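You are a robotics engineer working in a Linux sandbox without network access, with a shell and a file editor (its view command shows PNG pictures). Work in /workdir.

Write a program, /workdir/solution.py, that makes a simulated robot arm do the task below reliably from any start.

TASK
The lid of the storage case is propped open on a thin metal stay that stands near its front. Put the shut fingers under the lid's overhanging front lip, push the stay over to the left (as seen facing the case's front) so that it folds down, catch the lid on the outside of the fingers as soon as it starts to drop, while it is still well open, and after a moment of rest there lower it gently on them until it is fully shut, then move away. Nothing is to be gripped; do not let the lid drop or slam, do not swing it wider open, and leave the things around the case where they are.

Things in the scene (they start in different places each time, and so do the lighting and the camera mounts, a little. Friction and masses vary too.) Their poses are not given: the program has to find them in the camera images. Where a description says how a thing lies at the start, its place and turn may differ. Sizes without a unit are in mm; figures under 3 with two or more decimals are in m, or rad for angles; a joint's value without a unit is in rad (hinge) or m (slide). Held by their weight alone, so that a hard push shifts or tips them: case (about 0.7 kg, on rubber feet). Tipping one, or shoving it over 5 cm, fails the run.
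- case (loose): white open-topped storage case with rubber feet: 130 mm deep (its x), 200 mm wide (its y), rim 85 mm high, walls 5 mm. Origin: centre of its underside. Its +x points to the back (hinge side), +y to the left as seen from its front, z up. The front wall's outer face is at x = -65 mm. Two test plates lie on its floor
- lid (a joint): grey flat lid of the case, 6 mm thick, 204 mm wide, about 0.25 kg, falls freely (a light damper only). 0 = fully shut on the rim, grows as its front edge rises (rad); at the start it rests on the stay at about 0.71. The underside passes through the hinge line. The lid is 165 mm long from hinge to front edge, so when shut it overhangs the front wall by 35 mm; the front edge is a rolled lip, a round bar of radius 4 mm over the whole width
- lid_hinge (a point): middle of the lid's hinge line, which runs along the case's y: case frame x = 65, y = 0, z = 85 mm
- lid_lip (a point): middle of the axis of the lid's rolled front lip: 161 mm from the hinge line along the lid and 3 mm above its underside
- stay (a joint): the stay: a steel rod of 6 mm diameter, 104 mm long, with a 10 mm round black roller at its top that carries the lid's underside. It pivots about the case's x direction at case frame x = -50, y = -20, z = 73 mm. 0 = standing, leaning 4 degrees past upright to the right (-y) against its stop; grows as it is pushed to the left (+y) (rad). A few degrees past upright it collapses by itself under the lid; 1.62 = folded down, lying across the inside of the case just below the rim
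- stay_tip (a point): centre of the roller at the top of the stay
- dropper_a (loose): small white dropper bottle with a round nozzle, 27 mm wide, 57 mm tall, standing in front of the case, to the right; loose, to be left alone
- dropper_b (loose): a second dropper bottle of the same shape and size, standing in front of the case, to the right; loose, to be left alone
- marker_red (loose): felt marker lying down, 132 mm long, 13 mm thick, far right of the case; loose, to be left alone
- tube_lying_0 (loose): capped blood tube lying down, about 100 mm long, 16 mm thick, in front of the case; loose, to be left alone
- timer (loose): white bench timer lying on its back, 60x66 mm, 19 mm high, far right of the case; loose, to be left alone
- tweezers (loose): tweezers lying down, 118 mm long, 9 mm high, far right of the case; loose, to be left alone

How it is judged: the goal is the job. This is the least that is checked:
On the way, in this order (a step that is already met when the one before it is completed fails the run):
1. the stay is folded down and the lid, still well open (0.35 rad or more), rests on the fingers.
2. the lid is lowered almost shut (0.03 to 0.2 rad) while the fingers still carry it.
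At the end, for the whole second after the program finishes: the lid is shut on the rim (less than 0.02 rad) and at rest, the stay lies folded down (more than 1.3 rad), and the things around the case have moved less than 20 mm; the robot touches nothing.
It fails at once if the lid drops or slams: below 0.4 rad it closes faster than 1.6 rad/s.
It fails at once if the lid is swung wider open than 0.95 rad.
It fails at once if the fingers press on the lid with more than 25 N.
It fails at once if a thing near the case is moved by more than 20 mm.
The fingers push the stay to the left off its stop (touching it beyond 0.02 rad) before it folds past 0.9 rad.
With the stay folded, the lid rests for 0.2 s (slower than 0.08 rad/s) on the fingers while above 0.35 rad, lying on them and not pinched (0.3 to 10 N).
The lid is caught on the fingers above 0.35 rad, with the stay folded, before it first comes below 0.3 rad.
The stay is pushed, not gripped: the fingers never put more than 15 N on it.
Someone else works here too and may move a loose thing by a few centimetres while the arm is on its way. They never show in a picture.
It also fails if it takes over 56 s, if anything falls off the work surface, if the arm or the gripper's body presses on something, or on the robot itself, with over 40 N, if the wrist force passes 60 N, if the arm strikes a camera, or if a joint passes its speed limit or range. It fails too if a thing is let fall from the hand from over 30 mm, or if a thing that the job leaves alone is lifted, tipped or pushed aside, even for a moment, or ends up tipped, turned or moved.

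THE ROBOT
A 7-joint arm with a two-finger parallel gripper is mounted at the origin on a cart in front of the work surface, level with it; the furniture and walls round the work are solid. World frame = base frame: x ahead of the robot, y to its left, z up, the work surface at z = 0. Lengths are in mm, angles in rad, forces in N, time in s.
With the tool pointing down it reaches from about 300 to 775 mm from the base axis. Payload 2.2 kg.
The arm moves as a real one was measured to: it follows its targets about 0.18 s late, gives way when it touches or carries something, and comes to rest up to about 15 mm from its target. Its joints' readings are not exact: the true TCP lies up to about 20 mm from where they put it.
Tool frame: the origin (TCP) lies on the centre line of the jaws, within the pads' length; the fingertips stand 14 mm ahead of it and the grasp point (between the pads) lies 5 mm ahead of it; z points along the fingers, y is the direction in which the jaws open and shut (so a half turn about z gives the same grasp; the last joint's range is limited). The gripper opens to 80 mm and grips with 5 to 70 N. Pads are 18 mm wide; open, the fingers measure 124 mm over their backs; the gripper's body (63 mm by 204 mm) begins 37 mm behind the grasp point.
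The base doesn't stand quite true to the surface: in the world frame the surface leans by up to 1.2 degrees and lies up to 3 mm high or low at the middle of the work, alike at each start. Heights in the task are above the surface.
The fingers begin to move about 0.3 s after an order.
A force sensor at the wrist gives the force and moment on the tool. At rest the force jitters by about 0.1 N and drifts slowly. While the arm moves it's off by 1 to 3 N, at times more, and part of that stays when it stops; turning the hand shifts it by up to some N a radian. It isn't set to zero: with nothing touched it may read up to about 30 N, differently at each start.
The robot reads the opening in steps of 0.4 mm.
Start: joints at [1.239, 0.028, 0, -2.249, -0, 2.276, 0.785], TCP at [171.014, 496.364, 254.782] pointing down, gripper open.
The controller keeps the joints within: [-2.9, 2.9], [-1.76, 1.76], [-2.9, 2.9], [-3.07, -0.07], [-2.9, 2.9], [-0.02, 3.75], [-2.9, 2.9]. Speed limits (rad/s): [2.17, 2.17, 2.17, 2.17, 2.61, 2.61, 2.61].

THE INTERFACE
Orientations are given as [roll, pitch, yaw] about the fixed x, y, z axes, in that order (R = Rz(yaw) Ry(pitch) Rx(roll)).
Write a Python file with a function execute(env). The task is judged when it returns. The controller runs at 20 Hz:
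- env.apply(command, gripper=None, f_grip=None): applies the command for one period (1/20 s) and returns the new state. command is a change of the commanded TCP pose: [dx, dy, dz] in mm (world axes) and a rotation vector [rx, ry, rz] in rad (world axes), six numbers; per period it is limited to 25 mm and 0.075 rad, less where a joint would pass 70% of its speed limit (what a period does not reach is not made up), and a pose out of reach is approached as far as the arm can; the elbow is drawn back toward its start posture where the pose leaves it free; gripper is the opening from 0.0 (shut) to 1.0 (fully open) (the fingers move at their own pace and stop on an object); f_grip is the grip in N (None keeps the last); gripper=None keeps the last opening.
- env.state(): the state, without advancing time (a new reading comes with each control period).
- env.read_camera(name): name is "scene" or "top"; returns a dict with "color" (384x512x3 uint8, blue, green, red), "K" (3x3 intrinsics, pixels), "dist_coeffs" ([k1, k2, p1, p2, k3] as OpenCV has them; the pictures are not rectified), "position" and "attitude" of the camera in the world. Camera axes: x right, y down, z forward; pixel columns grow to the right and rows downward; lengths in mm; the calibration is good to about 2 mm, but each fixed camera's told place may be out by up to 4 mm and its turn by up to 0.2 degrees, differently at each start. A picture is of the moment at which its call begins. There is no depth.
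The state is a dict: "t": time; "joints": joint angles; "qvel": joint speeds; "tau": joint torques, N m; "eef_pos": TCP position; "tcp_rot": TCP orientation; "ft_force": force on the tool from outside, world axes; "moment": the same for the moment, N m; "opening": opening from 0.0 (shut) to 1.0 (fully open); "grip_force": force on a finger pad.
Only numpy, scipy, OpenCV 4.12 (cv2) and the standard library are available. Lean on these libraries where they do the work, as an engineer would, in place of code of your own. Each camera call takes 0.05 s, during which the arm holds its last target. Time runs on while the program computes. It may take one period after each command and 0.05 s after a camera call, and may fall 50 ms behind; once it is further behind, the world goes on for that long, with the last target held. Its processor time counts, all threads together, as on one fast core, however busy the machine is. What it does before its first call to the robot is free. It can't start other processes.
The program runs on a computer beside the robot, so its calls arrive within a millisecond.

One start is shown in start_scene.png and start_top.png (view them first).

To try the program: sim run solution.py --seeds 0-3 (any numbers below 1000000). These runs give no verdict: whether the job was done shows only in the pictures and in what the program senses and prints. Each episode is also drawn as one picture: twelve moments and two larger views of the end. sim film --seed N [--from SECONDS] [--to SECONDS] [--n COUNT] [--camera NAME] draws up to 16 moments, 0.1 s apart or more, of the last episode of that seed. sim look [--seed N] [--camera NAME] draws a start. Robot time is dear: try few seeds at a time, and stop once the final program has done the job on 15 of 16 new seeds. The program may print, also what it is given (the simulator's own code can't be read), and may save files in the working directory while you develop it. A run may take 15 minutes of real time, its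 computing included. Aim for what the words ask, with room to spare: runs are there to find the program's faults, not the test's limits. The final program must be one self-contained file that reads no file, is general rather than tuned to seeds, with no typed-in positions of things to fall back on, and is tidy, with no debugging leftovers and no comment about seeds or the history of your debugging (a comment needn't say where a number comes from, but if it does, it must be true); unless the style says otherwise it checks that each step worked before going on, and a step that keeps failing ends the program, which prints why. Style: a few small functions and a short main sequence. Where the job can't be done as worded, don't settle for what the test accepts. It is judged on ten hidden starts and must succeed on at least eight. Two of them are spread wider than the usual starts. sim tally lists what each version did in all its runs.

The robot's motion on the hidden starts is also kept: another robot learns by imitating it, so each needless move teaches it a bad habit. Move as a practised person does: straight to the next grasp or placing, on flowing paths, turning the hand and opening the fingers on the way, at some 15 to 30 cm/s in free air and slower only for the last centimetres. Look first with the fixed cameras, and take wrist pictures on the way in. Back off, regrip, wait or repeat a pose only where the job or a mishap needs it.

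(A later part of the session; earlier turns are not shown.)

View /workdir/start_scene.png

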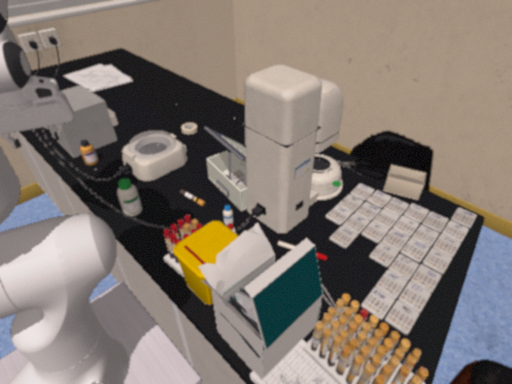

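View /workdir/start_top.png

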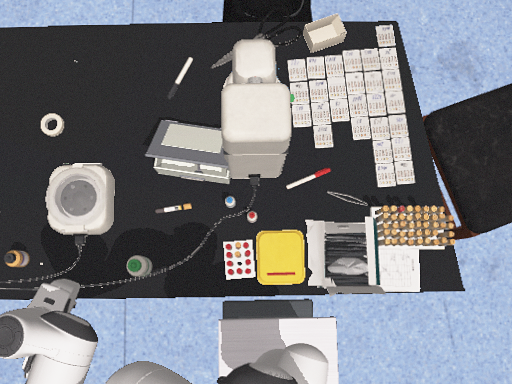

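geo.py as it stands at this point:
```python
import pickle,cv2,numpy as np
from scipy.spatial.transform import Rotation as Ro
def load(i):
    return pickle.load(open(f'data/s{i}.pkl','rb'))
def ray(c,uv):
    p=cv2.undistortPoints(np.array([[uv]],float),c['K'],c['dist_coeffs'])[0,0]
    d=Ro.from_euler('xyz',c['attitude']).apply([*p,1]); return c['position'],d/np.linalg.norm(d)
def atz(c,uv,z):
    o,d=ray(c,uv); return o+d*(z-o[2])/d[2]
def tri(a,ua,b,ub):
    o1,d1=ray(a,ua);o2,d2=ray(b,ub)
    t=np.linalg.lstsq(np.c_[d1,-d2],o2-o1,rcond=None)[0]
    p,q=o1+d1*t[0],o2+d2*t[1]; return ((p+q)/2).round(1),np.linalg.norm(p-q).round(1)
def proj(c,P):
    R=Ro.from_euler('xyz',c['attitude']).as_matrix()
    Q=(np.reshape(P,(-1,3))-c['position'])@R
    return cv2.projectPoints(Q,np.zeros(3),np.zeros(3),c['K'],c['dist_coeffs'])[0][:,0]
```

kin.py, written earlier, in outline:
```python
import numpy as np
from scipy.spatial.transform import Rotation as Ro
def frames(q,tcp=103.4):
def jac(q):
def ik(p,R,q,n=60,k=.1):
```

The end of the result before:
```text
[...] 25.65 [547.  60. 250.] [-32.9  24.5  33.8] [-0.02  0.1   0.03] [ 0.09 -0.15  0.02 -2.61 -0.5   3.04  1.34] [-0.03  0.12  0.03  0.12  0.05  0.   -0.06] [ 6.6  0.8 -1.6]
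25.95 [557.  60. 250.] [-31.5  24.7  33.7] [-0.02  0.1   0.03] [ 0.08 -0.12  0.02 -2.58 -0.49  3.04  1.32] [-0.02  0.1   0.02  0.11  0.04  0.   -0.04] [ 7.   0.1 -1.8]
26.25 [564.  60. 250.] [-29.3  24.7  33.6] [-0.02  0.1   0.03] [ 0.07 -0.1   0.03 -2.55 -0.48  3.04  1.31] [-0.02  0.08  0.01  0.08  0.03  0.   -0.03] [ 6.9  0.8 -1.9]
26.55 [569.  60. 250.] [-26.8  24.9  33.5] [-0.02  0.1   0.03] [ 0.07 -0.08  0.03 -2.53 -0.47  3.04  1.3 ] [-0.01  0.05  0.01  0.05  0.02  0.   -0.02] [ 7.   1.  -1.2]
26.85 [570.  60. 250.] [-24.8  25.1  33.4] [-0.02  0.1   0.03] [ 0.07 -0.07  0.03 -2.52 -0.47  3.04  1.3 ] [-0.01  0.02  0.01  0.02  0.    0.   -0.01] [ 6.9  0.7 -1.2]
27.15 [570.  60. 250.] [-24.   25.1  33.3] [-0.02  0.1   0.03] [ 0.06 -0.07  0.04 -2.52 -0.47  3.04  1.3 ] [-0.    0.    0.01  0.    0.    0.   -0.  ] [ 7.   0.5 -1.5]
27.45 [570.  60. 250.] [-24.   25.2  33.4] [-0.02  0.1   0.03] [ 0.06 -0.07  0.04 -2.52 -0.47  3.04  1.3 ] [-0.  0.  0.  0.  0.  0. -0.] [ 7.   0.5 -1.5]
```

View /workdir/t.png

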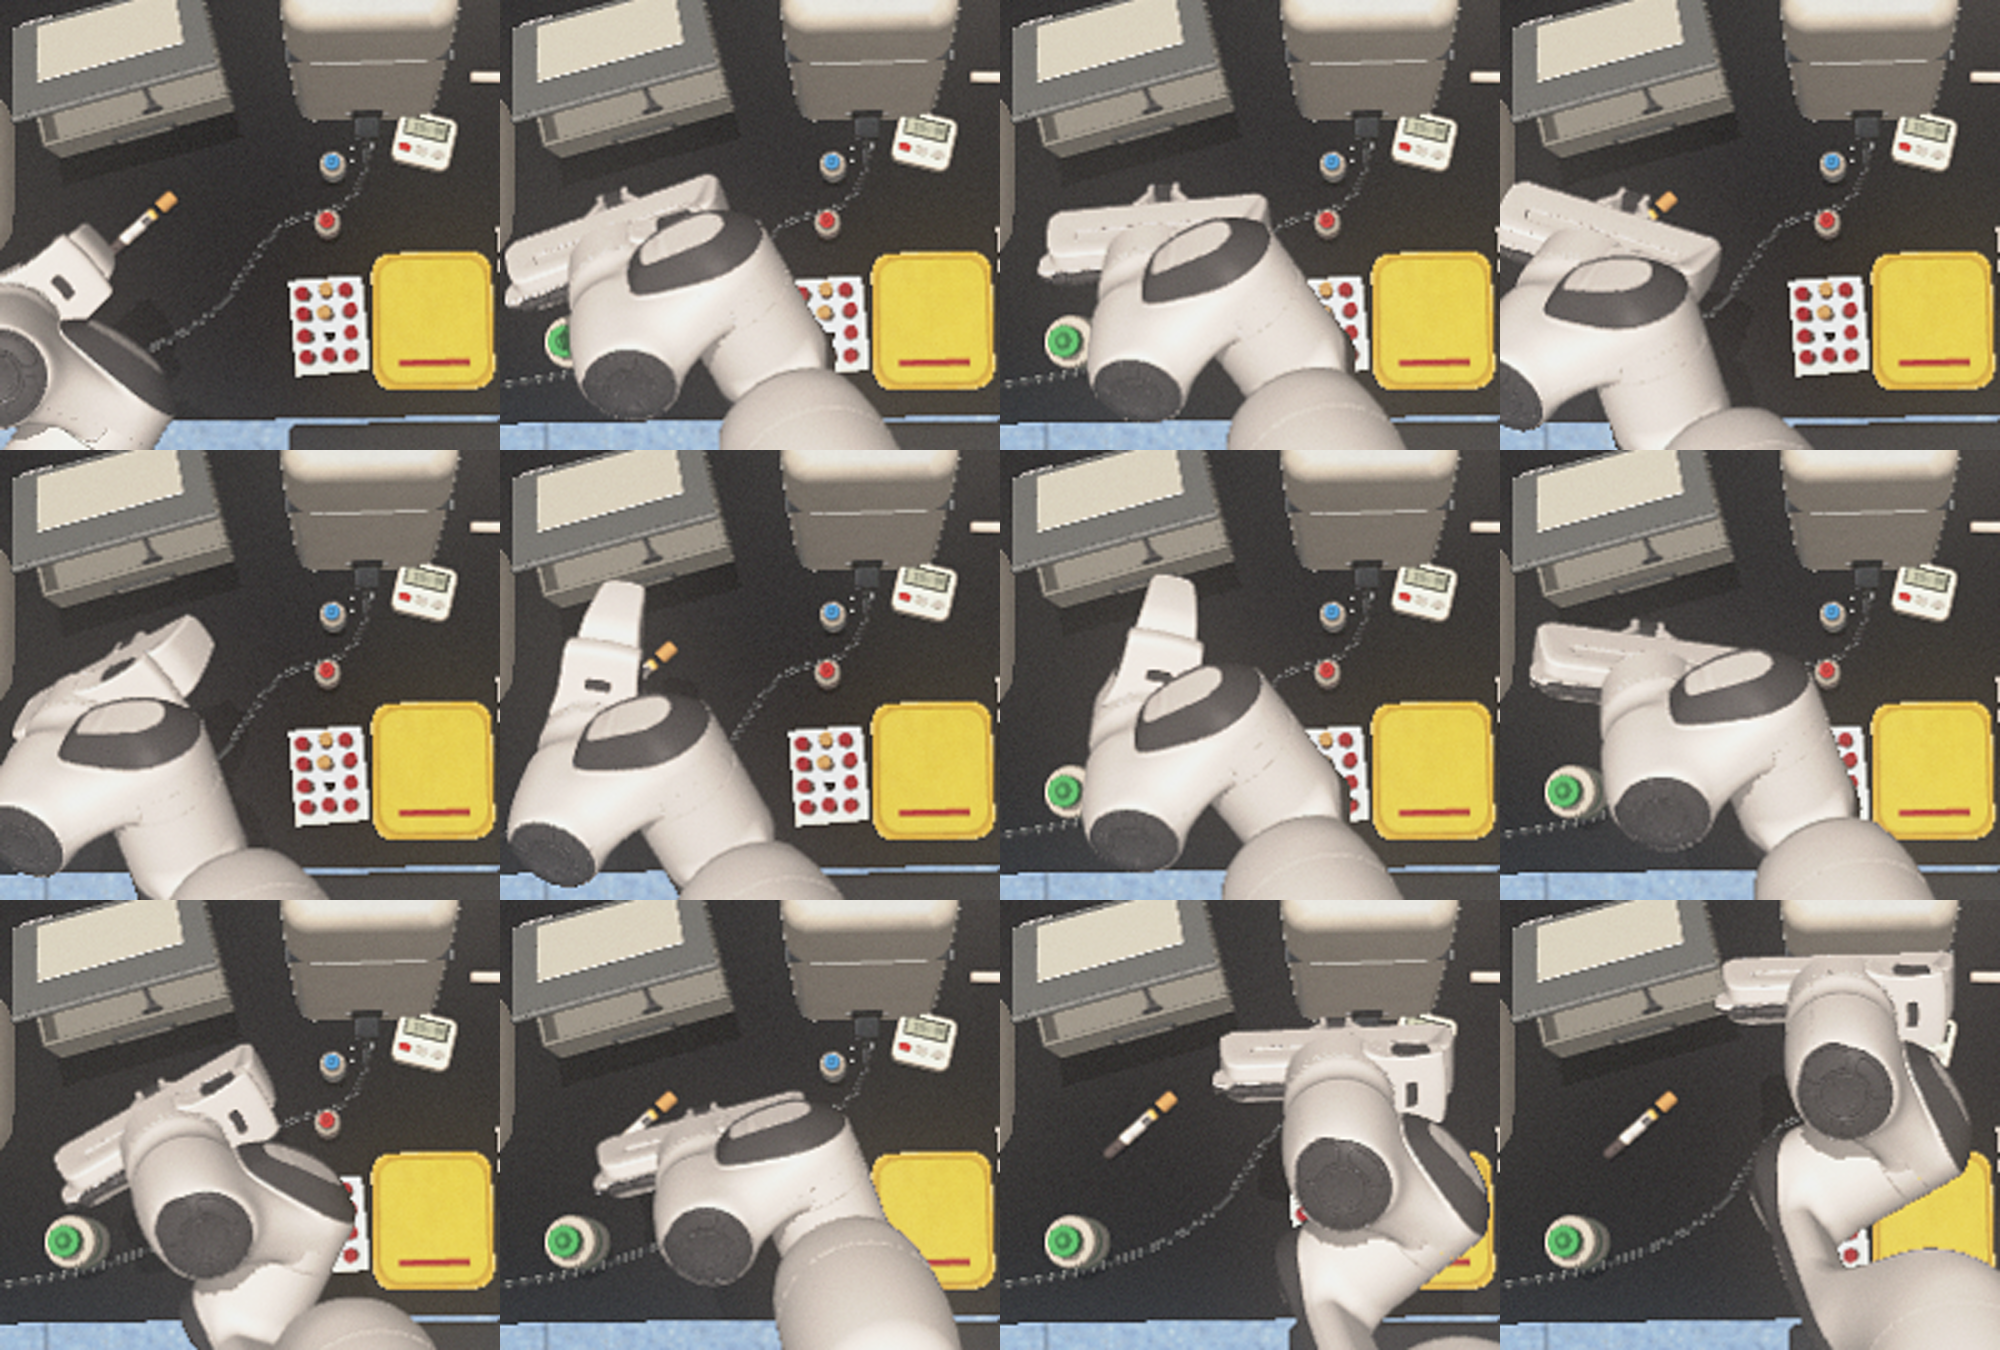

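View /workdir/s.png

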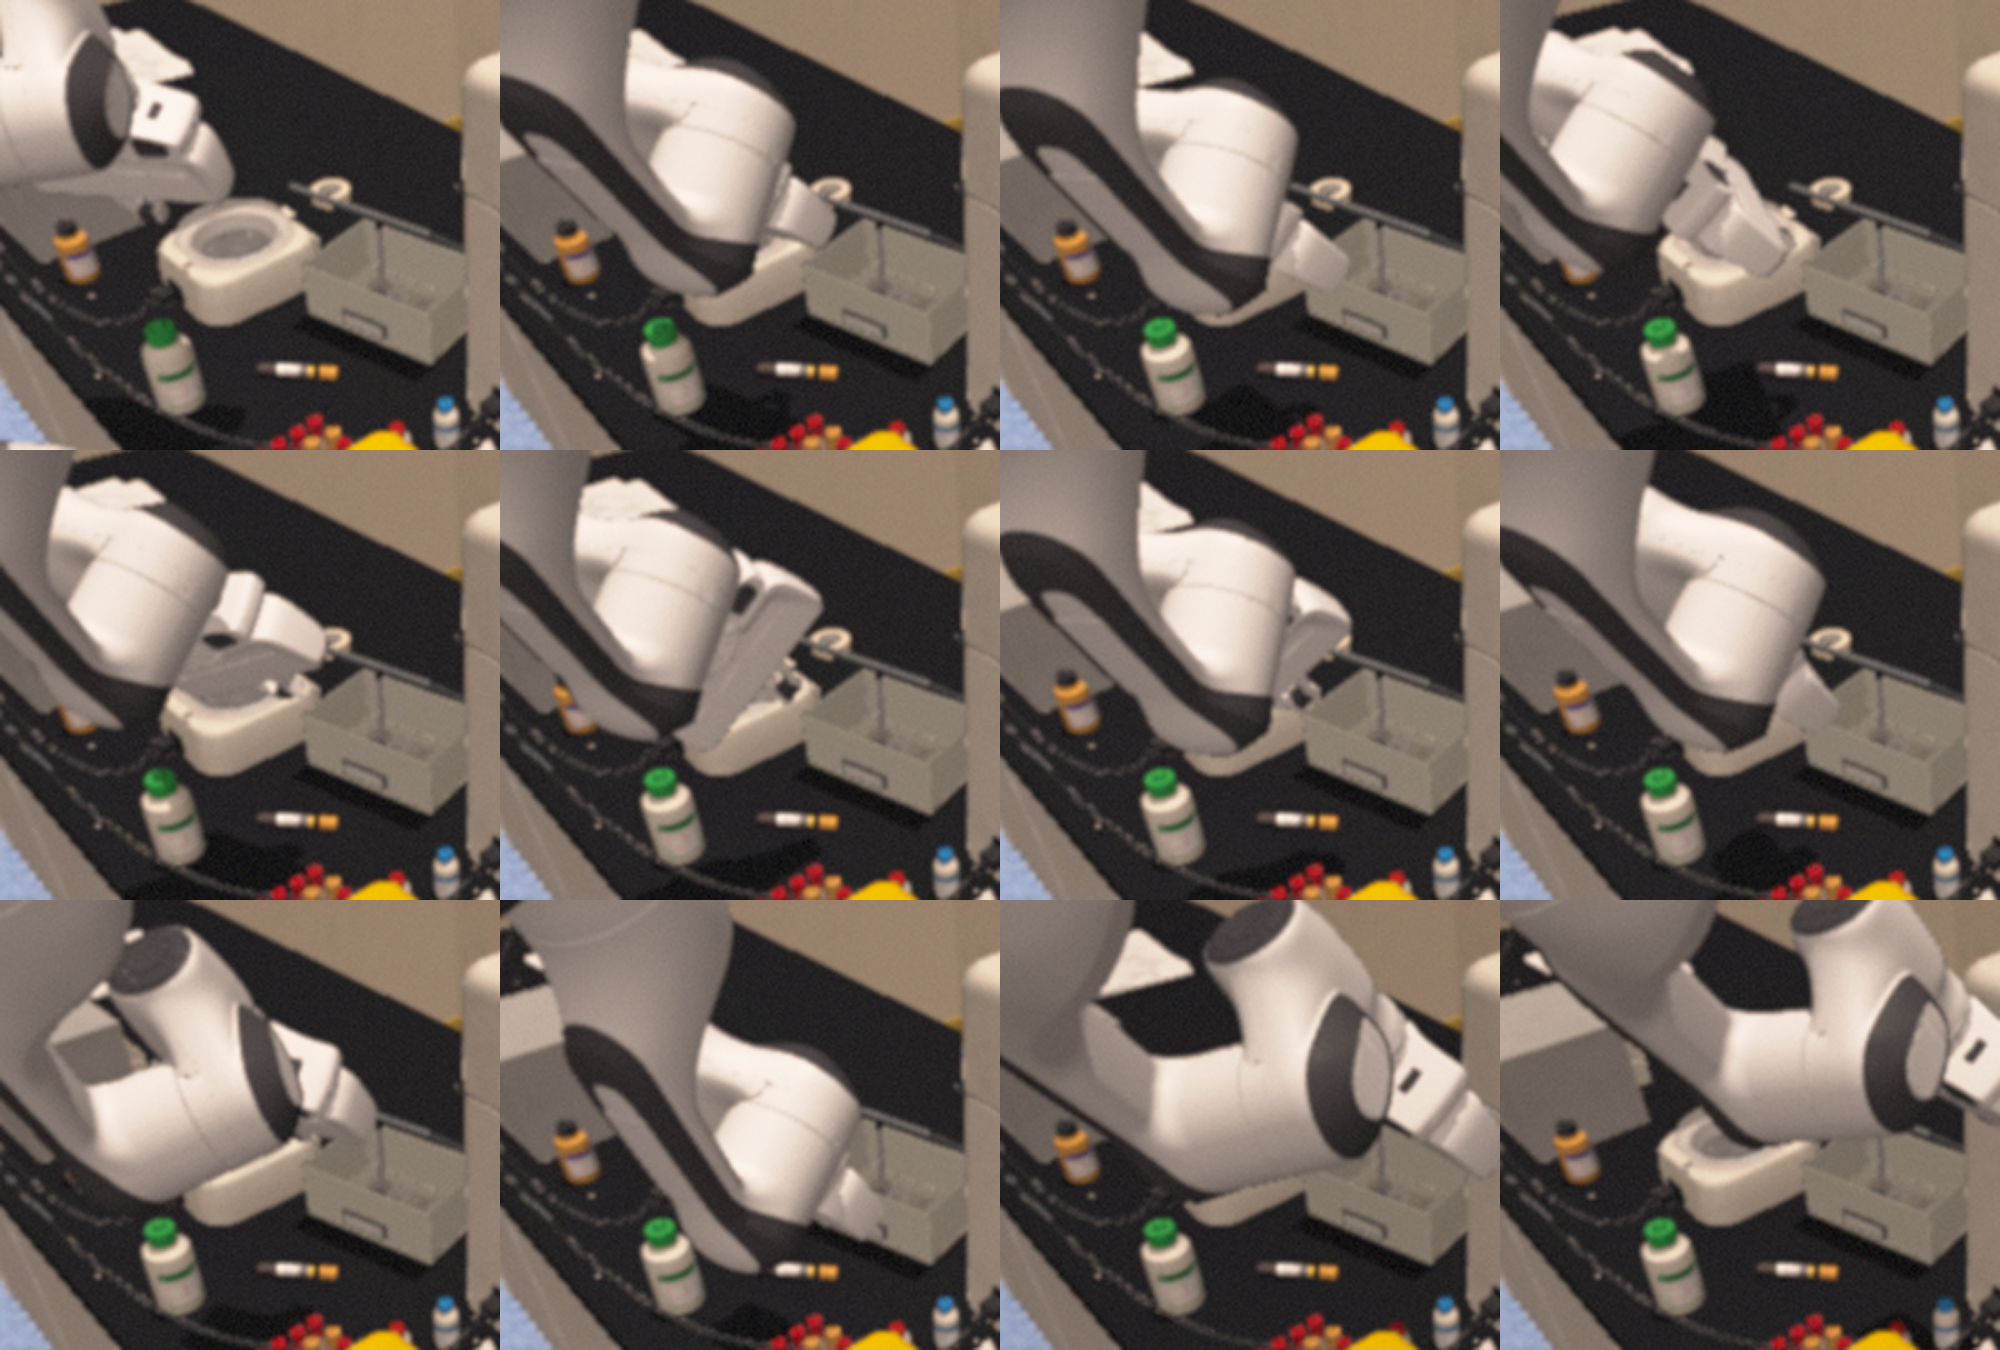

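```bash
cd /workdir; cat > a2.py <<'E'
from geo import *
from kin import toolR
np.set_printoptions(precision=0,suppress=True,linewidth=190)
PP=np.load('poses.npy')
def tower(P):
    q=np.abs(P[:,:2]-[598,54.5])-[65-18,74.5-18]
    return (np.linalg.norm(np.maximum(q,0),axis=1)+np.minimum(q.max(1),0)-18).min()
def place(P,p):
    c,s=np.cos(p[2]),np.sin(p[2]);return P@np.array([[c,s,0],[-s,c,0],[0,0,1]])+[p[0],p[1],0]
g=lambda *a:np.stack(np.meshgrid(*a),-1).reshape(-1,3)
H=np.vstack([g([-22,0,22],np.linspace(-102,102,15),[-46]),g([-31,0,31],np.linspace(-100,100,15),[-80,-105])]+[np.c_[44*np.cos(t:=np.linspace(0,6.3,20)),44*np.sin(t),np.full(20,-z)] for z in (115,160,220,280)])
C=g(np.linspace(-96,65,12),np.linspace(-102,102,12),[0])
for i,p in enumerate(PP):
    T=load(i)['top'][0];im=T['color'].astype(int);b,gr,r=im.transpose(2,0,1);o=[]
    for m in ((b-r>70)&(b>130),(r-gr>90)&(r-b>80)&(gr<100)):
        n,l,st,ce=cv2.connectedComponentsWithStats(m.astype(np.uint8))
        for s,c in zip(st[1:],ce[1:]):
            w=atz(T,c,55)
            if s[4]>8 and 385<w[0]<620 and 30<w[1]<350:
                d=w[:2]-p[:2];cs,sn=np.cos(p[2]),np.sin(p[2]);o.append([d@[cs,sn],d@[-sn,cs]])
    def cl(tip,psi,ph,ro): return tower(place(H@toolR(psi,np.radians(ph),np.radians(ro)).T+tip,p))
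    psi=min(0,max(-.45,0.05-p[2]))
    print(i,p[:2],round(p[2],2),'case %4.0f flat %4.0f vert %4.0f vertyaw %4.0f | end flat %4.0f half %4.0f'%(tower(place(C,p)),cl([-43,-55,150],0,45,0),cl([-43,-50,150],0,25,-90),cl([-43,-50,150],psi,25,-90),cl([-85,20,62],0,45,0),cl([-85,20,62],0,45,-30)),np.array(o).ravel())
E
python3 a2.py
```

```text
0 [634. 238.] -0.02 case    7 flat  -38 vert   29 vertyaw   29 | end flat   33 half   33 [-170.  -80. -131. -204.]
1 [634. 293.] 0.56 case   27 flat  -41 vert    5 vertyaw   48 | end flat   12 half   18 [-232.   -7. -260.  -54.]
2 [603. 202.] -0.33 case  -40 flat   22 vert   20 vertyaw   20 | end flat   67 half   48 [-115. -111.  -47. -159.]
3 [599. 202.] 0.13 case  -33 flat  -28 vert   -6 vertyaw   -5 | end flat   24 half    8 [-188.  -51. -126.  -61.]
4 [635. 240.] 0.15 case   -4 flat  -53 vert   16 vertyaw   22 | end flat   15 half   19 [-177.  -73. -191. -135.]
5 [562. 297.] 0.4 case   47 flat   -6 vert   68 vertyaw   80 | end flat   69 half   71 [-117.  -82. -172. -103.]
6 [606. 273.] 0.21 case   28 flat  -25 vert   49 vertyaw   54 | end flat   49 half   51 [-122. -104. -195.  -96.]
7 [550. 279.] -0.24 case   35 flat   82 vert  104 vertyaw  104 | end flat  145 half  133 [   8. -152.  -30. -200.]
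8 [589. 250.] 0.29 case    2 flat  -44 vert   23 vertyaw   31 | end flat   29 half   28 [-181.  -23. -193.  -87.]
9 [600. 189.] 0.07 case  -43 flat  -18 vert  -15 vertyaw  -15 | end flat   29 half    4 [-181.  -22. -143.  -54.]
10 [644. 201.] -0.35 case  -31 flat  -13 vert   19 vertyaw   19 | end flat   39 half   35 [-194. -107. -144. -136.]
11 [566. 220.] 0.09 case  -12 flat   13 vert   21 vertyaw   22 | end flat   63 half   48 [-108.  -26.]
12 [555. 232.] -0.28 case  -13 flat   72 vert   67 vertyaw   67 | end flat  118 half   97 [ -66. -144.  -74. -204.]
13 [598. 243.] 0.4 case  -16 flat  -56 vert    4 vertyaw   19 | end flat    5 half    6 [-118.  -31. -221. -106.]
14 [568. 265.] 0.25 case   25 flat  -16 vert   48 vertyaw   55 | end flat   60 half   58 [-168.  -38. -149.  -95.]
15 [549. 257.] -0.17 case   17 flat   69 vert   81 vertyaw   81 | end flat  125 half  110 [-118. -109.  -48. -161.]
16 [532. 206.] 0.36 case  -22 flat    2 vert   17 vertyaw   22 | end flat   67 half   47 [-124.  -59.]
17 [582. 316.] 0.26 case   70 flat   16 vert   91 vertyaw   98 | end flat   92 half   93 [-157. -186. -216. -164.]
18 [655. 205.] -0.46 case  -25 flat   -9 vert   30 vertyaw   30 | end flat   52 half   49 [-128. -128. -117. -157.]
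19 [606. 214.] -0.41 case  -34 flat   32 vert   37 vertyaw   37 | end flat   81 half   65 [-124. -136. -114. -210.]
20 [605. 240.] 0.38 case  -20 flat  -61 vert   -0 vertyaw   15 | end flat   -1 half    2 [-186.  -32. -233.  -86.]
21 [649. 274.] -0.19 case   41 flat    2 vert   79 vertyaw   79 | end flat   86 half   86 [-104. -152. -119. -210.]
22 [496. 286.] 0.47 case   62 flat   21 vert   91 vertyaw   95 | end flat  105 half  103 [-129.  -73. -146. -147.]
23 [567. 227.] 0.02 case   -4 flat   23 vert   32 vertyaw   32 | end flat   73 half   59 [-114.  -43. -108. -119.]
24 [578. 253.] 0.35 case    6 flat  -42 vert   26 vertyaw   37 | end flat   34 half   32 [-111.  -57. -207. -115.]
25 [606. 250.] 0.32 case   -6 flat  -50 vert   15 vertyaw   27 | end flat   15 half   17 [-151.  -80. -211.  -68.]
26 [554. 173.] -0.16 case  -61 flat   49 vert   31 vertyaw   31 | end flat   91 half   57 [-108.  -70. -128. -134.]
27 [622. 240.] 0.16 case   -2 flat  -53 vert   18 vertyaw   22 | end flat   19 half   20 [-199.   -1. -203. -133.]
28 [574. 205.] 0.24 case  -29 flat  -21 vert   -4 vertyaw   -4 | end flat   38 half   19 [-109.  -37. -163.  -63.]
29 [559. 202.] 0.23 case  -28 flat   -3 vert    2 vertyaw    4 | end flat   54 half   31 [-175.  -78. -118.  -94.]
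30 [532. 186.] -0.12 case  -52 flat   69 vert   51 vertyaw   51 | end flat  111 half   78 [-120.  -48.  -66. -148.]
31 [619. 238.] -0.16 case    2 flat   -4 vert   43 vertyaw   43 | end flat   59 half   56 [-109. -110. -127. -198.]
```

```bash
cd /workdir; cat > a3.py <<'E'
from kin import *
from scipy.optimize import least_squares
np.set_printoptions(precision=2,suppress=True,linewidth=190)
def ik0(p,R,q):
    def f(x):
        T=frames(np.insert(x,2,0),112.3)[-1];return np.r_[(p-T[:3,3])/300,Ro.from_matrix(R@T[:3,:3].T).as_rotvec()]
    r=least_squares(f,np.delete(q,2));return np.insert(r.x,2,0),r.cost
for r,z,ph in[(570,150,25),(570,150,35),(570,150,45),(530,62,35),(530,62,45),(530,62,55),(480,150,30),(440,62,45),(660,150,30),(620,62,45)]:
    q=np.array([-.1,.3,0,-2.4,-1.5,2.3,1.5]);print('r',r,'z',z,'pitch',ph)
    for dy in(-.9,-.6,-.4,-.3,-.2,-.1,0,.1,.2):
        q,c=ik0(np.array([r,0,z]),toolR(dy,np.radians(ph),-np.pi/2),q);print('   ',dy,q,round(c,5),round(np.linalg.svd(np.delete(jac(q),2,1))[1][-1],3))
E
python3 a3.py
```

```text
r 570 z 150 pitch 25
    -0.9 [ 0.23  0.33  0.   -2.3  -1.73  2.16  1.79] 0.0 0.227
    -0.6 [ 0.15  0.27  0.   -2.38 -2.13  2.32  1.9 ] 0.0 0.22
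    -0.4 [ 0.09  0.25  0.   -2.41 -2.44  2.41  2.02] 0.0 0.21
    -0.3 [ 0.06  0.24  0.   -2.41 -2.61  2.45  2.09] 0.0 0.209
    -0.2 [ 0.04  0.24  0.   -2.41 -2.78  2.48  2.17] 0.0 0.209
    -0.1 [ 0.02  0.23  0.   -2.41 -2.96  2.5   2.26] 0.0 0.21
    0 [-0.    0.23  0.   -2.41 -3.14  2.5   2.36] 0.0 0.211
    0.1 [-0.02  0.23  0.   -2.41 -3.32  2.5   2.45] 0.0 0.21
    0.2 [-0.04  0.24  0.   -2.41 -3.5   2.48  2.54] 0.0 0.209
r 570 z 150 pitch 35
    -0.9 [ 0.17  0.29  0.   -2.29 -1.61  2.34  1.65] 0.0 0.218
    -0.6 [ 0.08  0.25  0.   -2.34 -2.01  2.53  1.74] 0.0 0.183
    -0.4 [ 0.03  0.24  0.   -2.34 -2.33  2.65  1.86] 0.0 0.167
    -0.3 [ 0.01  0.24  0.   -2.33 -2.51  2.7   1.95] 0.0 0.162
    -0.2 [ 0.    0.24  0.   -2.32 -2.7   2.74  2.07] 0.0 0.159
    -0.1 [-0.    0.25  0.   -2.3  -2.92  2.77  2.2 ] 0.0 0.159
    0 [-0.    0.25  0.   -2.3  -3.14  2.78  2.36] 0.0 0.16
    0.1 [ 0.    0.25  0.   -2.3  -3.37  2.77  2.51] 0.0 0.159
    0.2 [-0.    0.24  0.   -2.32 -3.58  2.74  2.65] 0.0 0.159
r 570 z 150 pitch 45
    -0.9 [ 0.11  0.27  0.   -2.28 -1.43  2.49  1.46] 0.0 0.192
    -0.6 [ 0.02  0.24  0.   -2.31 -1.78  2.71  1.49] 0.0 0.146
    -0.4 [-0.03  0.25  0.   -2.29 -2.08  2.85  1.58] 0.0 0.12
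    -0.3 [-0.05  0.26  0.   -2.26 -2.26  2.91  1.67] 0.0 0.107
    -0.2 [-0.05  0.27  0.   -2.22 -2.48  2.97  1.81] 0.0 0.096
    -0.1 [-0.04  0.29  0.   -2.18 -2.77  3.02  2.03] 0.0 0.086
    0 [ 0.    0.29  0.   -2.16 -3.14  3.04  2.36] 0.0 0.081
    0.1 [ 0.04  0.29  0.   -2.18 -3.51  3.02  2.68] 0.0 0.086
    0.2 [ 0.05  0.27  0.   -2.22 -3.8   2.97  2.91] 0.0 0.096
r 530 z 62 pitch 35
    -0.9 [ 0.19  0.45  0.   -2.33 -1.77  2.31  1.91] 0.0 0.222
    -0.6 [ 0.12  0.41  0.   -2.39 -2.19  2.41  2.02] 0.0 0.207
    -0.4 [ 0.08  0.4   0.   -2.41 -2.49  2.47  2.11] 0.0 0.206
    -0.3 [ 0.06  0.39  0.   -2.41 -2.65  2.49  2.17] 0.0 0.208
    -0.2 [ 0.04  0.39  0.   -2.42 -2.81  2.51  2.23] 0.0 0.211
    -0.1 [ 0.02  0.39  0.   -2.42 -2.98  2.52  2.29] 0.0 0.215
    0 [-0.    0.39  0.   -2.42 -3.14  2.52  2.36] 0.0 0.217
    0.1 [-0.02  0.39  0.   -2.42 -3.31  2.52  2.42] 0.0 0.215
    0.2 [-0.04  0.39  0.   -2.42 -3.47  2.51  2.49] 0.0 0.211
r 530 z 62 pitch 45
    -0.9 [ 0.12  0.41  0.   -2.32 -1.67  2.49  1.77] 0.0 0.189
    -0.6 [ 0.05  0.4   0.   -2.35 -2.08  2.63  1.85] 0.0 0.166
    -0.4 [ 0.02  0.39  0.   -2.34 -2.4   2.71  1.96] 0.0 0.159
    -0.3 [ 0.    0.4   0.   -2.33 -2.57  2.74  2.04] 0.0 0.158
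    -0.2 [-0.    0.4   0.   -2.31 -2.75  2.77  2.13] 0.0 0.16
    -0.1 [-0.    0.4   0.   -2.31 -2.94  2.79  2.24] 0.0 0.163
    0 [-0.    0.4   0.   -2.3  -3.14  2.8   2.36] 0.0 0.165
    0.1 [ 0.    0.4   0.   -2.31 -3.34  2.79  2.48] 0.0 0.163
    0.2 [ 0.    0.4   0.   -2.31 -3.54  2.77  2.58] 0.0 0.16
r 530 z 62 pitch 55
    -0.9 [ 0.05  0.4   0.   -2.31 -1.5   2.66  1.55] 0.0 0.155
    -0.6 [-0.02  0.4   0.   -2.31 -1.86  2.81  1.58] 0.0 0.125
    -0.4 [-0.05  0.41  0.   -2.28 -2.15  2.91  1.66] 0.0 0.107
    -0.3 [-0.06  0.42  0.   -2.25 -2.32  2.96  1.74] 0.0 0.097
    -0.2 [-0.06  0.43  0.   -2.22 -2.53  3.    1.86] 0.0 0.088
    -0.1 [-0.04  0.44  0.   -2.18 -2.8   3.04  2.06] 0.0 0.08
    0 [ 0.    0.45  0.   -2.16 -3.14  3.06  2.36] 0.0 0.076
    0.1 [ 0.04  0.44  0.   -2.18 -3.48  3.04  2.65] 0.0 0.08
    0.2 [ 0.06  0.43  0.   -2.22 -3.75  3.    2.85] 0.0 0.088
r 480 z 150 pitch 30
    -0.9 [ 0.26  0.13  0.   -2.56 -1.69  2.22  1.84] 0.0 0.202
    -0.6 [ 0.16  0.07  0.   -2.64 -2.11  2.37  1.93] 0.0 0.179
    -0.4 [ 0.1   0.05  0.   -2.66 -2.43  2.46  2.03] 0.0 0.175
    -0.3 [ 0.07  0.04  0.   -2.66 -2.6   2.49  2.1 ] 0.0 0.176
    -0.2 [ 0.04  0.04  0.   -2.66 -2.78  2.52  2.18] 0.0 0.178
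    -0.1 [ 0.02  0.03  0.   -2.66 -2.96  2.54  2.27] 0.0 0.18
    0 [-0.    0.03  0.   -2.66 -3.14  2.54  2.36] 0.0 0.181
    0.1 [-0.02  0.03  0.   -2.66 -3.32  2.54  2.45] 0.0 0.18
    0.2 [-0.04  0.04  0.   -2.66 -3.51  2.52  2.53] 0.0 0.178
r 440 z 62 pitch 45
    -0.9 [ 0.15  0.27  0.   -2.58 -1.77  2.46  1.93] 0.0 0.169
    -0.6 [ 0.09  0.24  0.   -2.61 -2.19  2.56  2.02] 0.0 0.161
    -0.4 [ 0.05  0.24  0.   -2.61 -2.49  2.61  2.11] 0.0 0.165
    -0.3 [ 0.03  0.24  0.   -2.61 -2.65  2.63  2.16] 0.0 0.169
    -0.2 [ 0.02  0.23  0.   -2.61 -2.81  2.65  2.22] 0.0 0.175
    -0.1 [ 0.01  0.23  0.   -2.6  -2.98  2.66  2.29] 0.0 0.18
    0 [-0.    0.23  0.   -2.6  -3.14  2.66  2.36] 0.0 0.182
    0.1 [-0.01  0.23  0.   -2.6  -3.31  2.66  2.43] 0.0 0.18
    0.2 [-0.02  0.23  0.   -2.61 -3.47  2.65  2.49] 0.0 0.175
r 660 z 150 pitch 30
    -0.9 [ 0.17  0.5   0.   -2.   -1.61  2.28  1.59] 0.0 0.203
    -0.6 [ 0.09  0.45  0.   -2.07 -2.    2.5   1.69] 0.0 0.192
    -0.4 [ 0.04  0.44  0.   -2.07 -2.31  2.62  1.82] 0.0 0.176
    -0.3 [ 0.02  0.43  0.   -2.06 -2.49  2.68  1.92] 0.0 0.17
    -0.2 [ 0.01  0.44  0.   -2.04 -2.69  2.73  2.04] 0.0 0.166
    -0.1 [ 0.    0.44  0.   -2.03 -2.91  2.76  2.19] 0.0 0.167
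    0 [-0.    0.44  0.   -2.02 -3.14  2.77  2.36] 0.0 0.169
    0.1 [-0.    0.44  0.   -2.03 -3.38  2.76  2.52] 0.0 0.167
    0.2 [-0.01  0.44  0.   -2.04 -3.6   2.73  2.67] 0.0 0.166
r 620 z 62 pitch 45
    -0.9 [ 0.1   0.58  0.   -2.04 -1.54  2.51  1.57] 0.0 0.187
    -0.6 [ 0.03  0.56  0.   -2.07 -1.92  2.68  1.64] 0.0 0.158
    -0.4 [-0.01  0.56  0.   -2.05 -2.22  2.8   1.75] 0.0 0.138
    -0.3 [-0.02  0.57  0.   -2.02 -2.4   2.85  1.83] 0.0 0.129
    -0.2 [-0.03  0.58  0.   -2.   -2.61  2.9   1.96] 0.0 0.121
    -0.1 [-0.02  0.58  0.   -1.97 -2.86  2.94  2.13] 0.0 0.117
    0 [ 0.    0.59  0.   -1.96 -3.14  2.95  2.36] 0.0 0.117
    0.1 [ 0.02  0.58  0.   -1.97 -3.43  2.94  2.58] 0.0 0.117
    0.2 [ 0.03  0.58  0.   -2.   -3.68  2.9   2.76] 0.0 0.121
```

```bash
cd /workdir; cat > ctl.py <<'E'
from kin import *
VL=np.array([2.17]*4+[2.61]*3)*.7/20
def ctl(q,d,k=.05,it=3,lam=1e-4):
    T=frames(q,98.3)[-1];p=T[:3,3]+d[:3];R=Ro.from_rotvec(d[3:]).as_matrix()@T[:3,:3];x=q.copy()
    for i in range(it):
        F=frames(x,98.3);T=F[-1];e=np.r_[(p-T[:3,3])/1000,Ro.from_matrix(R@T[:3,:3].T).as_rotvec()]
        J=np.array([np.r_[np.cross(f[:3,2],T[:3,3]-f[:3,3])/1000,f[:3,2]] for f in F[:7]]).T
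        Ji=J.T@np.linalg.inv(J@J.T+lam*np.eye(6));dq=Ji@e
        if i==0: dq+=(np.eye(7)-np.linalg.pinv(J)@J)[:,2]*(-k*x[2])
        x=np.clip(x+dq,LO,HI)
    s=np.abs((x-q)/VL).max()
    return q+(x-q)/max(1,s),s
if __name__=='__main__':
    import pickle
    np.set_printoptions(precision=3,suppress=True,linewidth=190)
    L,P=pickle.load(open('data/e17.pkl','rb'))
    for k in (.05,.1):
        q=P[0][0]['joints'].copy();p=P[0][0]['eef_pos'];R=Ro.from_euler('xyz',P[0][0]['tcp_rot']);ts=[round(a[0]['t'],2) for a in P]
        for s,pp,r in L:
            R2=Ro.from_rotvec(r);q,_=ctl(q,np.r_[pp-p,(R2*R.inv()).as_rotvec()],k);p,R=pp,R2
            if round(s['t'],2) in ts: print(k,round(s['t'],2),s['joints']-q,(s['eef_pos']-frames(q,98.3)[-1][:3,3]).round(1), (s['eef_pos']-frames(s['joints'],98.3)[-1][:3,3]).round(1))
E
python3 ctl.py
```

```text
0.05 2.0 [ 0.032  0.032 -0.031  0.031  0.019 -0.019 -0.027] [ 5.2  4.9 -4.7] [ 0.1  0.1 -0.3]
0.05 4.0 [ 0.024 -0.015 -0.025 -0.025  0.035 -0.004 -0.04 ] [-5.2 -4.1 -1.7] [ 0.2  0.1 -0.2]
0.05 5.8 [ 0.032  0.023 -0.034  0.017  0.028  0.013 -0.035] [ 3.5  4.  -3.9] [ 0.2  0.  -0.2]
0.05 7.9 [-0.018 -0.016  0.007 -0.022 -0.016  0.021 -0.014] [-3.  -5.1 -0.9] [ 0.2 -0.1 -0.2]
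0.05 10.0 [ 0.004  0.016  0.008  0.016  0.021 -0.019  0.021] [ 1.8  4.1 -2.1] [ 0.2 -0.  -0.2]
0.05 12.1 [ 0.012  0.023  0.003  0.019  0.019 -0.019  0.027] [ 2.5  5.8 -4. ] [ 0.2 -0.  -0.2]
0.05 14.2 [ 0.025  0.033 -0.016  0.022  0.031 -0.012 -0.028] [ 5.6  4.8 -6.7] [ 0.2  0.  -0.2]
0.05 17.0 [ 0.182 -0.033 -0.195 -0.039  0.448  0.    -0.009] [11.5  5.2 19.6] [ 0.2  0.1 -0.2]
0.05 19.1 [ 0.32  -0.131 -0.3   -0.329  1.704 -0.117 -1.177] [11.   8.3 19.3] [ 0.1  0.1 -0.2]
0.05 21.2 [-0.211 -0.104  0.176 -0.125  0.568 -0.018 -0.103] [-0.5  0.1 27.6] [ 0.1  0.  -0.3]
0.05 23.4 [-0.011 -0.045  0.108  0.009  0.392 -0.108  0.216] [12.6  8.6 23.3] [ 0.2  0.  -0.2]
0.05 27.5 [-0.042 -0.076  0.097  0.003  0.168 -0.122  0.4  ] [-2.5  5.4 26.3] [ 0.2  0.  -0.2]
0.1 2.0 [ 0.071  0.031 -0.071  0.032  0.007 -0.019 -0.018] [ 5.2  4.9 -4.7] [ 0.1  0.1 -0.3]
0.1 4.0 [ 0.046 -0.014 -0.048 -0.023  0.025 -0.004 -0.029] [-4.6 -4.6 -1.9] [ 0.2  0.1 -0.2]
0.1 5.8 [ 0.044  0.023 -0.047  0.018  0.023  0.012 -0.028] [ 4.   3.4 -4. ] [ 0.2  0.  -0.2]
0.1 7.9 [-0.041 -0.015  0.029 -0.021 -0.02   0.02  -0.01 ] [-2.5 -5.6 -1. ] [ 0.2 -0.1 -0.2]
0.1 10.0 [-0.007  0.017  0.017  0.016  0.015 -0.018  0.027] [ 2.4  3.5 -2.2] [ 0.2 -0.  -0.2]
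0.1 12.1 [ 0.012  0.024  0.     0.02   0.012 -0.017  0.033] [ 3.1  5.3 -4.2] [ 0.2 -0.  -0.2]
0.1 14.2 [ 0.042  0.034 -0.035  0.024  0.02  -0.011 -0.018] [ 6.1  4.3 -6.9] [ 0.2  0.  -0.2]
0.1 17.0 [ 0.198 -0.033 -0.212 -0.038  0.445 -0.002 -0.009] [12.   4.7 19.4] [ 0.2  0.1 -0.2]
0.1 19.1 [ 0.289 -0.128 -0.258 -0.316  1.636 -0.118 -1.104] [11.5  7.8 19.2] [ 0.1  0.1 -0.2]
0.1 21.2 [-0.147 -0.101  0.115 -0.117  0.539 -0.009 -0.067] [ 0.1 -0.4 27.5] [ 0.1  0.  -0.3]
0.1 23.4 [ 0.082 -0.042  0.006  0.024  0.306 -0.122  0.283] [13.2  8.1 23.2] [ 0.2  0.  -0.2]
0.1 27.5 [ 0.004 -0.074  0.047  0.006  0.153 -0.12   0.41 ] [-2.   4.9 26.2] [ 0.2  0.  -0.2]
```

```bash
cd /workdir; cat > a4.py <<'E'
from ctl import *
np.set_printoptions(precision=2,suppress=True,linewidth=190)
PP=list(np.load('poses.npy')[[1,3,7,13,17,18,22,26,30]])+[np.array(a) for a in ([680,320,.7],[480,160,.7],[480,330,-.6],[690,150,-.6])]
def place(P,p):
    c,s=np.cos(p[2]),np.sin(p[2]);return np.array(P)@np.array([[c,s,0],[-s,c,0],[0,0,1]])+[p[0],p[1],0]
ease=lambda u:(1-np.cos(np.pi*np.clip(u,0,1)))/2
def run(q,path):
    S=[];Q=[]
    for tip,R in path:
        T=frames(q,98.3)[-1];d=np.r_[tip-14*R[:,2]-T[:3,3],Ro.from_matrix(R@T[:3,:3].T).as_rotvec()]
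        q,s=ctl(q,d,.06);S.append(s);Q.append(q)
    return q,max(S),np.array(Q)
r=np.radians
for T,lead in((2.4,1),(2.4,.8),(2.4,.65)):
  print(T,lead)
  for p in PP:
    tip=place([-42,-52,150],p);az=np.arctan2(tip[1],tip[0]);yaw=min(p[2],az-.3)
    R=toolR(yaw,r(30),-np.pi/2);st=tip-70*R[:,2];t0=frames(Q0,112.3)[-1][:3,3];n=int(T*20)
    path=[]
    for i in range(1,n+1):
        u=ease(i/n);v=ease(i/n/lead)
        path.append(((1-u)**2*t0+2*u*(1-u)*(st-60*R[:,2])+u*u*st,toolR(-.332+(yaw+.332)*u**2,r(90-60*v),-np.pi/2)))
    q,s,Q=run(Q0,path)
    path=[(st+(tip-st)*ease(i/20),R) for i in range(21)]+[(tip+(place([-42,10,150],p)-tip)*ease(i/20),R) for i in range(35)]
    q2,s2,Q2=run(q,path);a=place([-42,10,150],p);b=place([-85,60,62],p);y2=min(p[2],np.arctan2(b[1],b[0])-.3)
    path=[(a+(b-a)*ease(i/60),toolR(yaw+(y2-yaw)*ease(i/60),r(30+15*ease(i/60)),-np.pi/2*(1+ease(i/60)))) for i in range(61)]
    q3,s3,Q3=run(q2,path)
    print(p,'psi %.2f %.2f'%(yaw-p[2],y2-p[2]),'speed %.2f %.2f %.2f'%(s,s2,s3),q,q3,'min q5 %.2f max q6 %.2f'%(np.vstack([Q,Q2,Q3])[:,4].min(),Q[:,5].max()))
E
python3 a4.py
```

```text
2.4 1
[633.85 293.08   0.56] psi -0.52 -0.35 speed 1.44 0.23 0.40 [ 0.56  0.25 -0.16 -2.25 -2.44  2.69  1.93] [ 0.66  0.56 -0.16 -2.04 -2.48  2.89  0.42] min q5 -2.49 max q6 2.80
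[599.35 202.18   0.13] psi -0.18 0.00 speed 1.97 0.22 0.42 [ 0.48  0.05 -0.14 -2.52 -2.48  2.6   1.97] [ 0.58  0.47 -0.12 -2.2  -2.5   2.81  0.45] min q5 -2.57 max q6 2.76
[550.01 278.59  -0.24] psi 0.00 0.00 speed 0.77 0.19 0.48 [ 0.78  0.05 -0.07 -2.55 -1.82  2.33  1.75] [ 0.72  0.54  0.01 -2.11 -1.61  2.51  0.05] min q5 -1.97 max q6 2.50
[597.89 242.77   0.4 ] psi -0.40 -0.21 speed 1.75 0.22 0.41 [ 0.52  0.11 -0.14 -2.45 -2.47  2.62  1.96] [ 0.61  0.46 -0.12 -2.21 -2.55  2.81  0.48] min q5 -2.55 max q6 2.76
[582.32 315.6    0.26] psi -0.13 0.00 speed 1.47 0.22 0.44 [ 0.63  0.12 -0.13 -2.43 -2.47  2.62  1.96] [ 0.76  0.53 -0.14 -2.09 -2.35  2.84  0.34] min q5 -2.55 max q6 2.73
[654.54 205.23  -0.46] psi 0.00 0.00 speed 0.76 0.17 0.49 [ 0.69  0.23 -0.16 -2.32 -1.7   2.35  1.66] [ 0.51  0.69  0.05 -1.85 -1.45  2.47 -0.12] min q5 -1.82 max q6 2.57
[495.76 286.35   0.47] psi -0.34 -0.11 speed 1.68 0.24 0.41 [ 0.63 -0.08 -0.1  -2.69 -2.48  2.56  1.98] [ 0.74  0.33 -0.07 -2.43 -2.62  2.71  0.55] min q5 -2.62 max q6 2.68
[554.26 173.41  -0.16] psi 0.00 0.00 speed 1.25 0.24 0.47 [ 0.49 -0.09 -0.08 -2.72 -2.27  2.49  1.89] [ 0.57  0.41 -0.04 -2.32 -2.02  2.63  0.26] min q5 -2.41 max q6 2.67
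[532.27 185.76  -0.12] psi 0.00 0.00 speed 1.29 0.25 0.46 [ 0.51 -0.14 -0.07 -2.77 -2.29  2.49  1.91] [ 0.61  0.38 -0.04 -2.37 -2.06  2.62  0.3 ] min q5 -2.44 max q6 2.67
[680.  320.    0.7] psi -0.64 -0.50 speed 1.30 0.25 0.40 [ 0.58  0.4  -0.2  -2.02 -2.38  2.77  1.87] [ 0.66  0.66 -0.2  -1.87 -2.37  2.97  0.32] min q5 -2.39 max q6 2.87
[480.  160.    0.7] psi -0.81 -0.62 speed 2.44 0.26 0.40 [ 0.43 -0.19 -0.13 -2.82 -2.47  2.53  1.97] [ 0.46  0.18 -0.03 -2.71 -2.67  2.59  0.63] min q5 -2.67 max q6 2.74
[480.  330.   -0.6] psi 0.00 0.00 speed 0.52 0.22 0.47 [ 1.13  0.23 -0.05 -2.3  -1.16  1.94  1.7 ] [ 0.87  0.66  0.08 -1.88 -1.12  2.18  0.03] min q5 -1.29 max q6 2.33
[690.  150.   -0.6] psi 0.00 0.00 speed 0.74 0.19 0.50 [ 0.64  0.29 -0.19 -2.23 -1.61  2.33  1.61] [ 0.41  0.75  0.06 -1.74 -1.37  2.42 -0.18] min q5 -1.72 max q6 2.59
2.4 0.8
[633.85 293.08   0.56] psi -0.52 -0.35 speed 1.28 0.23 0.40 [ 0.56  0.25 -0.16 -2.25 -2.44  2.69  1.93] [ 0.66  0.56 -0.16 -2.04 -2.48  2.89  0.42] min q5 -2.49 max q6 2.69
[599.35 202.18   0.13] psi -0.18 0.00 speed 1.88 0.22 0.42 [ 0.49  0.05 -0.16 -2.52 -2.48  2.6   1.97] [ 0.58  0.47 -0.12 -2.2  -2.5   2.81  0.45] min q5 -2.57 max q6 2.60
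[550.01 278.59  -0.24] psi 0.00 0.00 speed 0.81 0.19 0.48 [ 0.8   0.05 -0.09 -2.55 -1.82  2.33  1.75] [ 0.72  0.54  0.01 -2.11 -1.61  2.51  0.05] min q5 -1.97 max q6 2.38
[597.89 242.77   0.4 ] psi -0.40 -0.21 speed 1.64 0.22 0.41 [ 0.53  0.11 -0.16 -2.45 -2.47  2.62  1.96] [ 0.61  0.46 -0.12 -2.21 -2.55  2.81  0.48] min q5 -2.55 max q6 2.62
[582.32 315.6    0.26] psi -0.13 0.00 speed 1.15 0.22 0.44 [ 0.64  0.12 -0.14 -2.43 -2.47  2.62  1.96] [ 0.76  0.53 -0.14 -2.09 -2.35  2.84  0.34] min q5 -2.55 max q6 2.62
[654.54 205.23  -0.46] psi 0.00 0.00 speed 0.87 0.17 0.49 [ 0.68  0.22 -0.14 -2.32 -1.7   2.34  1.66] [ 0.51  0.69  0.05 -1.85 -1.45  2.47 -0.12] min q5 -1.82 max q6 2.45
[495.76 286.35   0.47] psi -0.34 -0.11 speed 1.14 0.24 0.41 [ 0.65 -0.08 -0.12 -2.69 -2.48  2.55  1.98] [ 0.75  0.33 -0.07 -2.43 -2.62  2.71  0.55] min q5 -2.62 max q6 2.55
[554.26 173.41  -0.16] psi 0.00 0.00 speed 1.17 0.24 0.47 [ 0.52 -0.09 -0.12 -2.72 -2.27  2.49  1.89] [ 0.57  0.41 -0.04 -2.32 -2.02  2.63  0.26] min q5 -2.41 max q6 2.51
[532.27 185.76  -0.12] psi 0.00 0.00 speed 1.09 0.25 0.47 [ 0.55 -0.14 -0.11 -2.77 -2.29  2.48  1.9 ] [ 0.61  0.38 -0.04 -2.37 -2.06  2.62  0.3 ] min q5 -2.44 max q6 2.49
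[680.  320.    0.7] psi -0.64 -0.50 speed 1.00 0.25 0.41 [ 0.55  0.39 -0.17 -2.03 -2.38  2.76  1.86] [ 0.65  0.66 -0.2  -1.87 -2.37  2.97  0.32] min q5 -2.39 max q6 2.76
[480.  160.    0.7] psi -0.81 -0.62 speed 1.95 0.26 0.40 [ 0.45 -0.19 -0.15 -2.82 -2.47  2.53  1.97] [ 0.46  0.18 -0.03 -2.71 -2.67  2.59  0.63] min q5 -2.67 max q6 2.55
[480.  330.   -0.6] psi 0.00 0.00 speed 0.61 0.22 0.47 [ 1.13  0.23 -0.05 -2.3  -1.16  1.94  1.7 ] [ 0.87  0.66  0.08 -1.88 -1.12  2.18  0.03] min q5 -1.29 max q6 2.30
[690.  150.   -0.6] psi 0.00 0.00 speed 0.88 0.19 0.50 [ 0.61  0.29 -0.16 -2.23 -1.61  2.32  1.61] [ 0.41  0.75  0.06 -1.74 -1.37  2.42 -0.18] min q5 -1.72 max q6 2.49
2.4 0.65
[633.85 293.08   0.56] psi -0.52 -0.35 speed 1.20 0.23 0.40 [ 0.56  0.25 -0.16 -2.25 -2.44  2.69  1.93] [ 0.66  0.56 -0.16 -2.04 -2.48  2.89  0.42] min q5 -2.49 max q6 2.69
[599.35 202.18   0.13] psi -0.18 0.00 speed 1.49 0.22 0.42 [ 0.51  0.05 -0.18 -2.52 -2.48  2.6   1.97] [ 0.58  0.47 -0.12 -2.2  -2.5   2.81  0.45] min q5 -2.57 max q6 2.60
[550.01 278.59  -0.24] psi 0.00 0.00 speed 0.84 0.19 0.48 [ 0.83  0.05 -0.11 -2.55 -1.82  2.33  1.75] [ 0.72  0.54  0.01 -2.11 -1.61  2.51  0.05] min q5 -1.97 max q6 2.33
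[597.89 242.77   0.4 ] psi -0.40 -0.21 speed 1.35 0.22 0.41 [ 0.54  0.11 -0.17 -2.45 -2.47  2.62  1.97] [ 0.62  0.46 -0.12 -2.21 -2.55  2.81  0.48] min q5 -2.55 max q6 2.62
[582.32 315.6    0.26] psi -0.13 0.00 speed 0.99 0.22 0.44 [ 0.65  0.12 -0.15 -2.43 -2.47  2.63  1.96] [ 0.76  0.53 -0.14 -2.09 -2.35  2.84  0.34] min q5 -2.55 max q6 2.63
[654.54 205.23  -0.46] psi 0.00 0.00 speed 0.93 0.17 0.49 [ 0.68  0.22 -0.15 -2.32 -1.7   2.35  1.66] [ 0.51  0.69  0.05 -1.85 -1.45  2.47 -0.12] min q5 -1.82 max q6 2.35
[495.76 286.35   0.47] psi -0.34 -0.11 speed 0.94 0.24 0.41 [ 0.68 -0.08 -0.16 -2.69 -2.48  2.55  1.98] [ 0.75  0.33 -0.07 -2.43 -2.62  2.71  0.55] min q5 -2.62 max q6 2.55
[554.26 173.41  -0.16] psi 0.00 0.00 speed 0.98 0.24 0.47 [ 0.56 -0.09 -0.16 -2.72 -2.27  2.48  1.89] [ 0.57  0.41 -0.04 -2.32 -2.02  2.63  0.26] min q5 -2.41 max q6 2.48
[532.27 185.76  -0.12] psi 0.00 0.00 speed 0.95 0.25 0.47 [ 0.59 -0.14 -0.15 -2.77 -2.29  2.48  1.9 ] [ 0.61  0.38 -0.04 -2.37 -2.06  2.62  0.3 ] min q5 -2.44 max q6 2.48
[680.  320.    0.7] psi -0.64 -0.50 speed 1.09 0.25 0.41 [ 0.54  0.39 -0.16 -2.03 -2.38  2.76  1.85] [ 0.65  0.66 -0.2  -1.87 -2.37  2.97  0.32] min q5 -2.39 max q6 2.76
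[480.  160.    0.7] psi -0.81 -0.62 speed 1.13 0.27 0.40 [ 0.48 -0.19 -0.18 -2.82 -2.47  2.52  1.96] [ 0.46  0.18 -0.03 -2.71 -2.67  2.59  0.63] min q5 -2.67 max q6 2.52
[480.  330.   -0.6] psi 0.00 0.00 speed 0.71 0.22 0.47 [ 1.14  0.23 -0.06 -2.3  -1.16  1.94  1.7 ] [ 0.87  0.66  0.08 -1.88 -1.12  2.18  0.03] min q5 -1.29 max q6 2.28
[690.  150.   -0.6] psi 0.00 0.00 speed 0.97 0.19 0.50 [ 0.61  0.29 -0.16 -2.23 -1.61  2.32  1.61] [ 0.41  0.75  0.06 -1.74 -1.37  2.42 -0.18] min q5 -1.72 max q6 2.37
```

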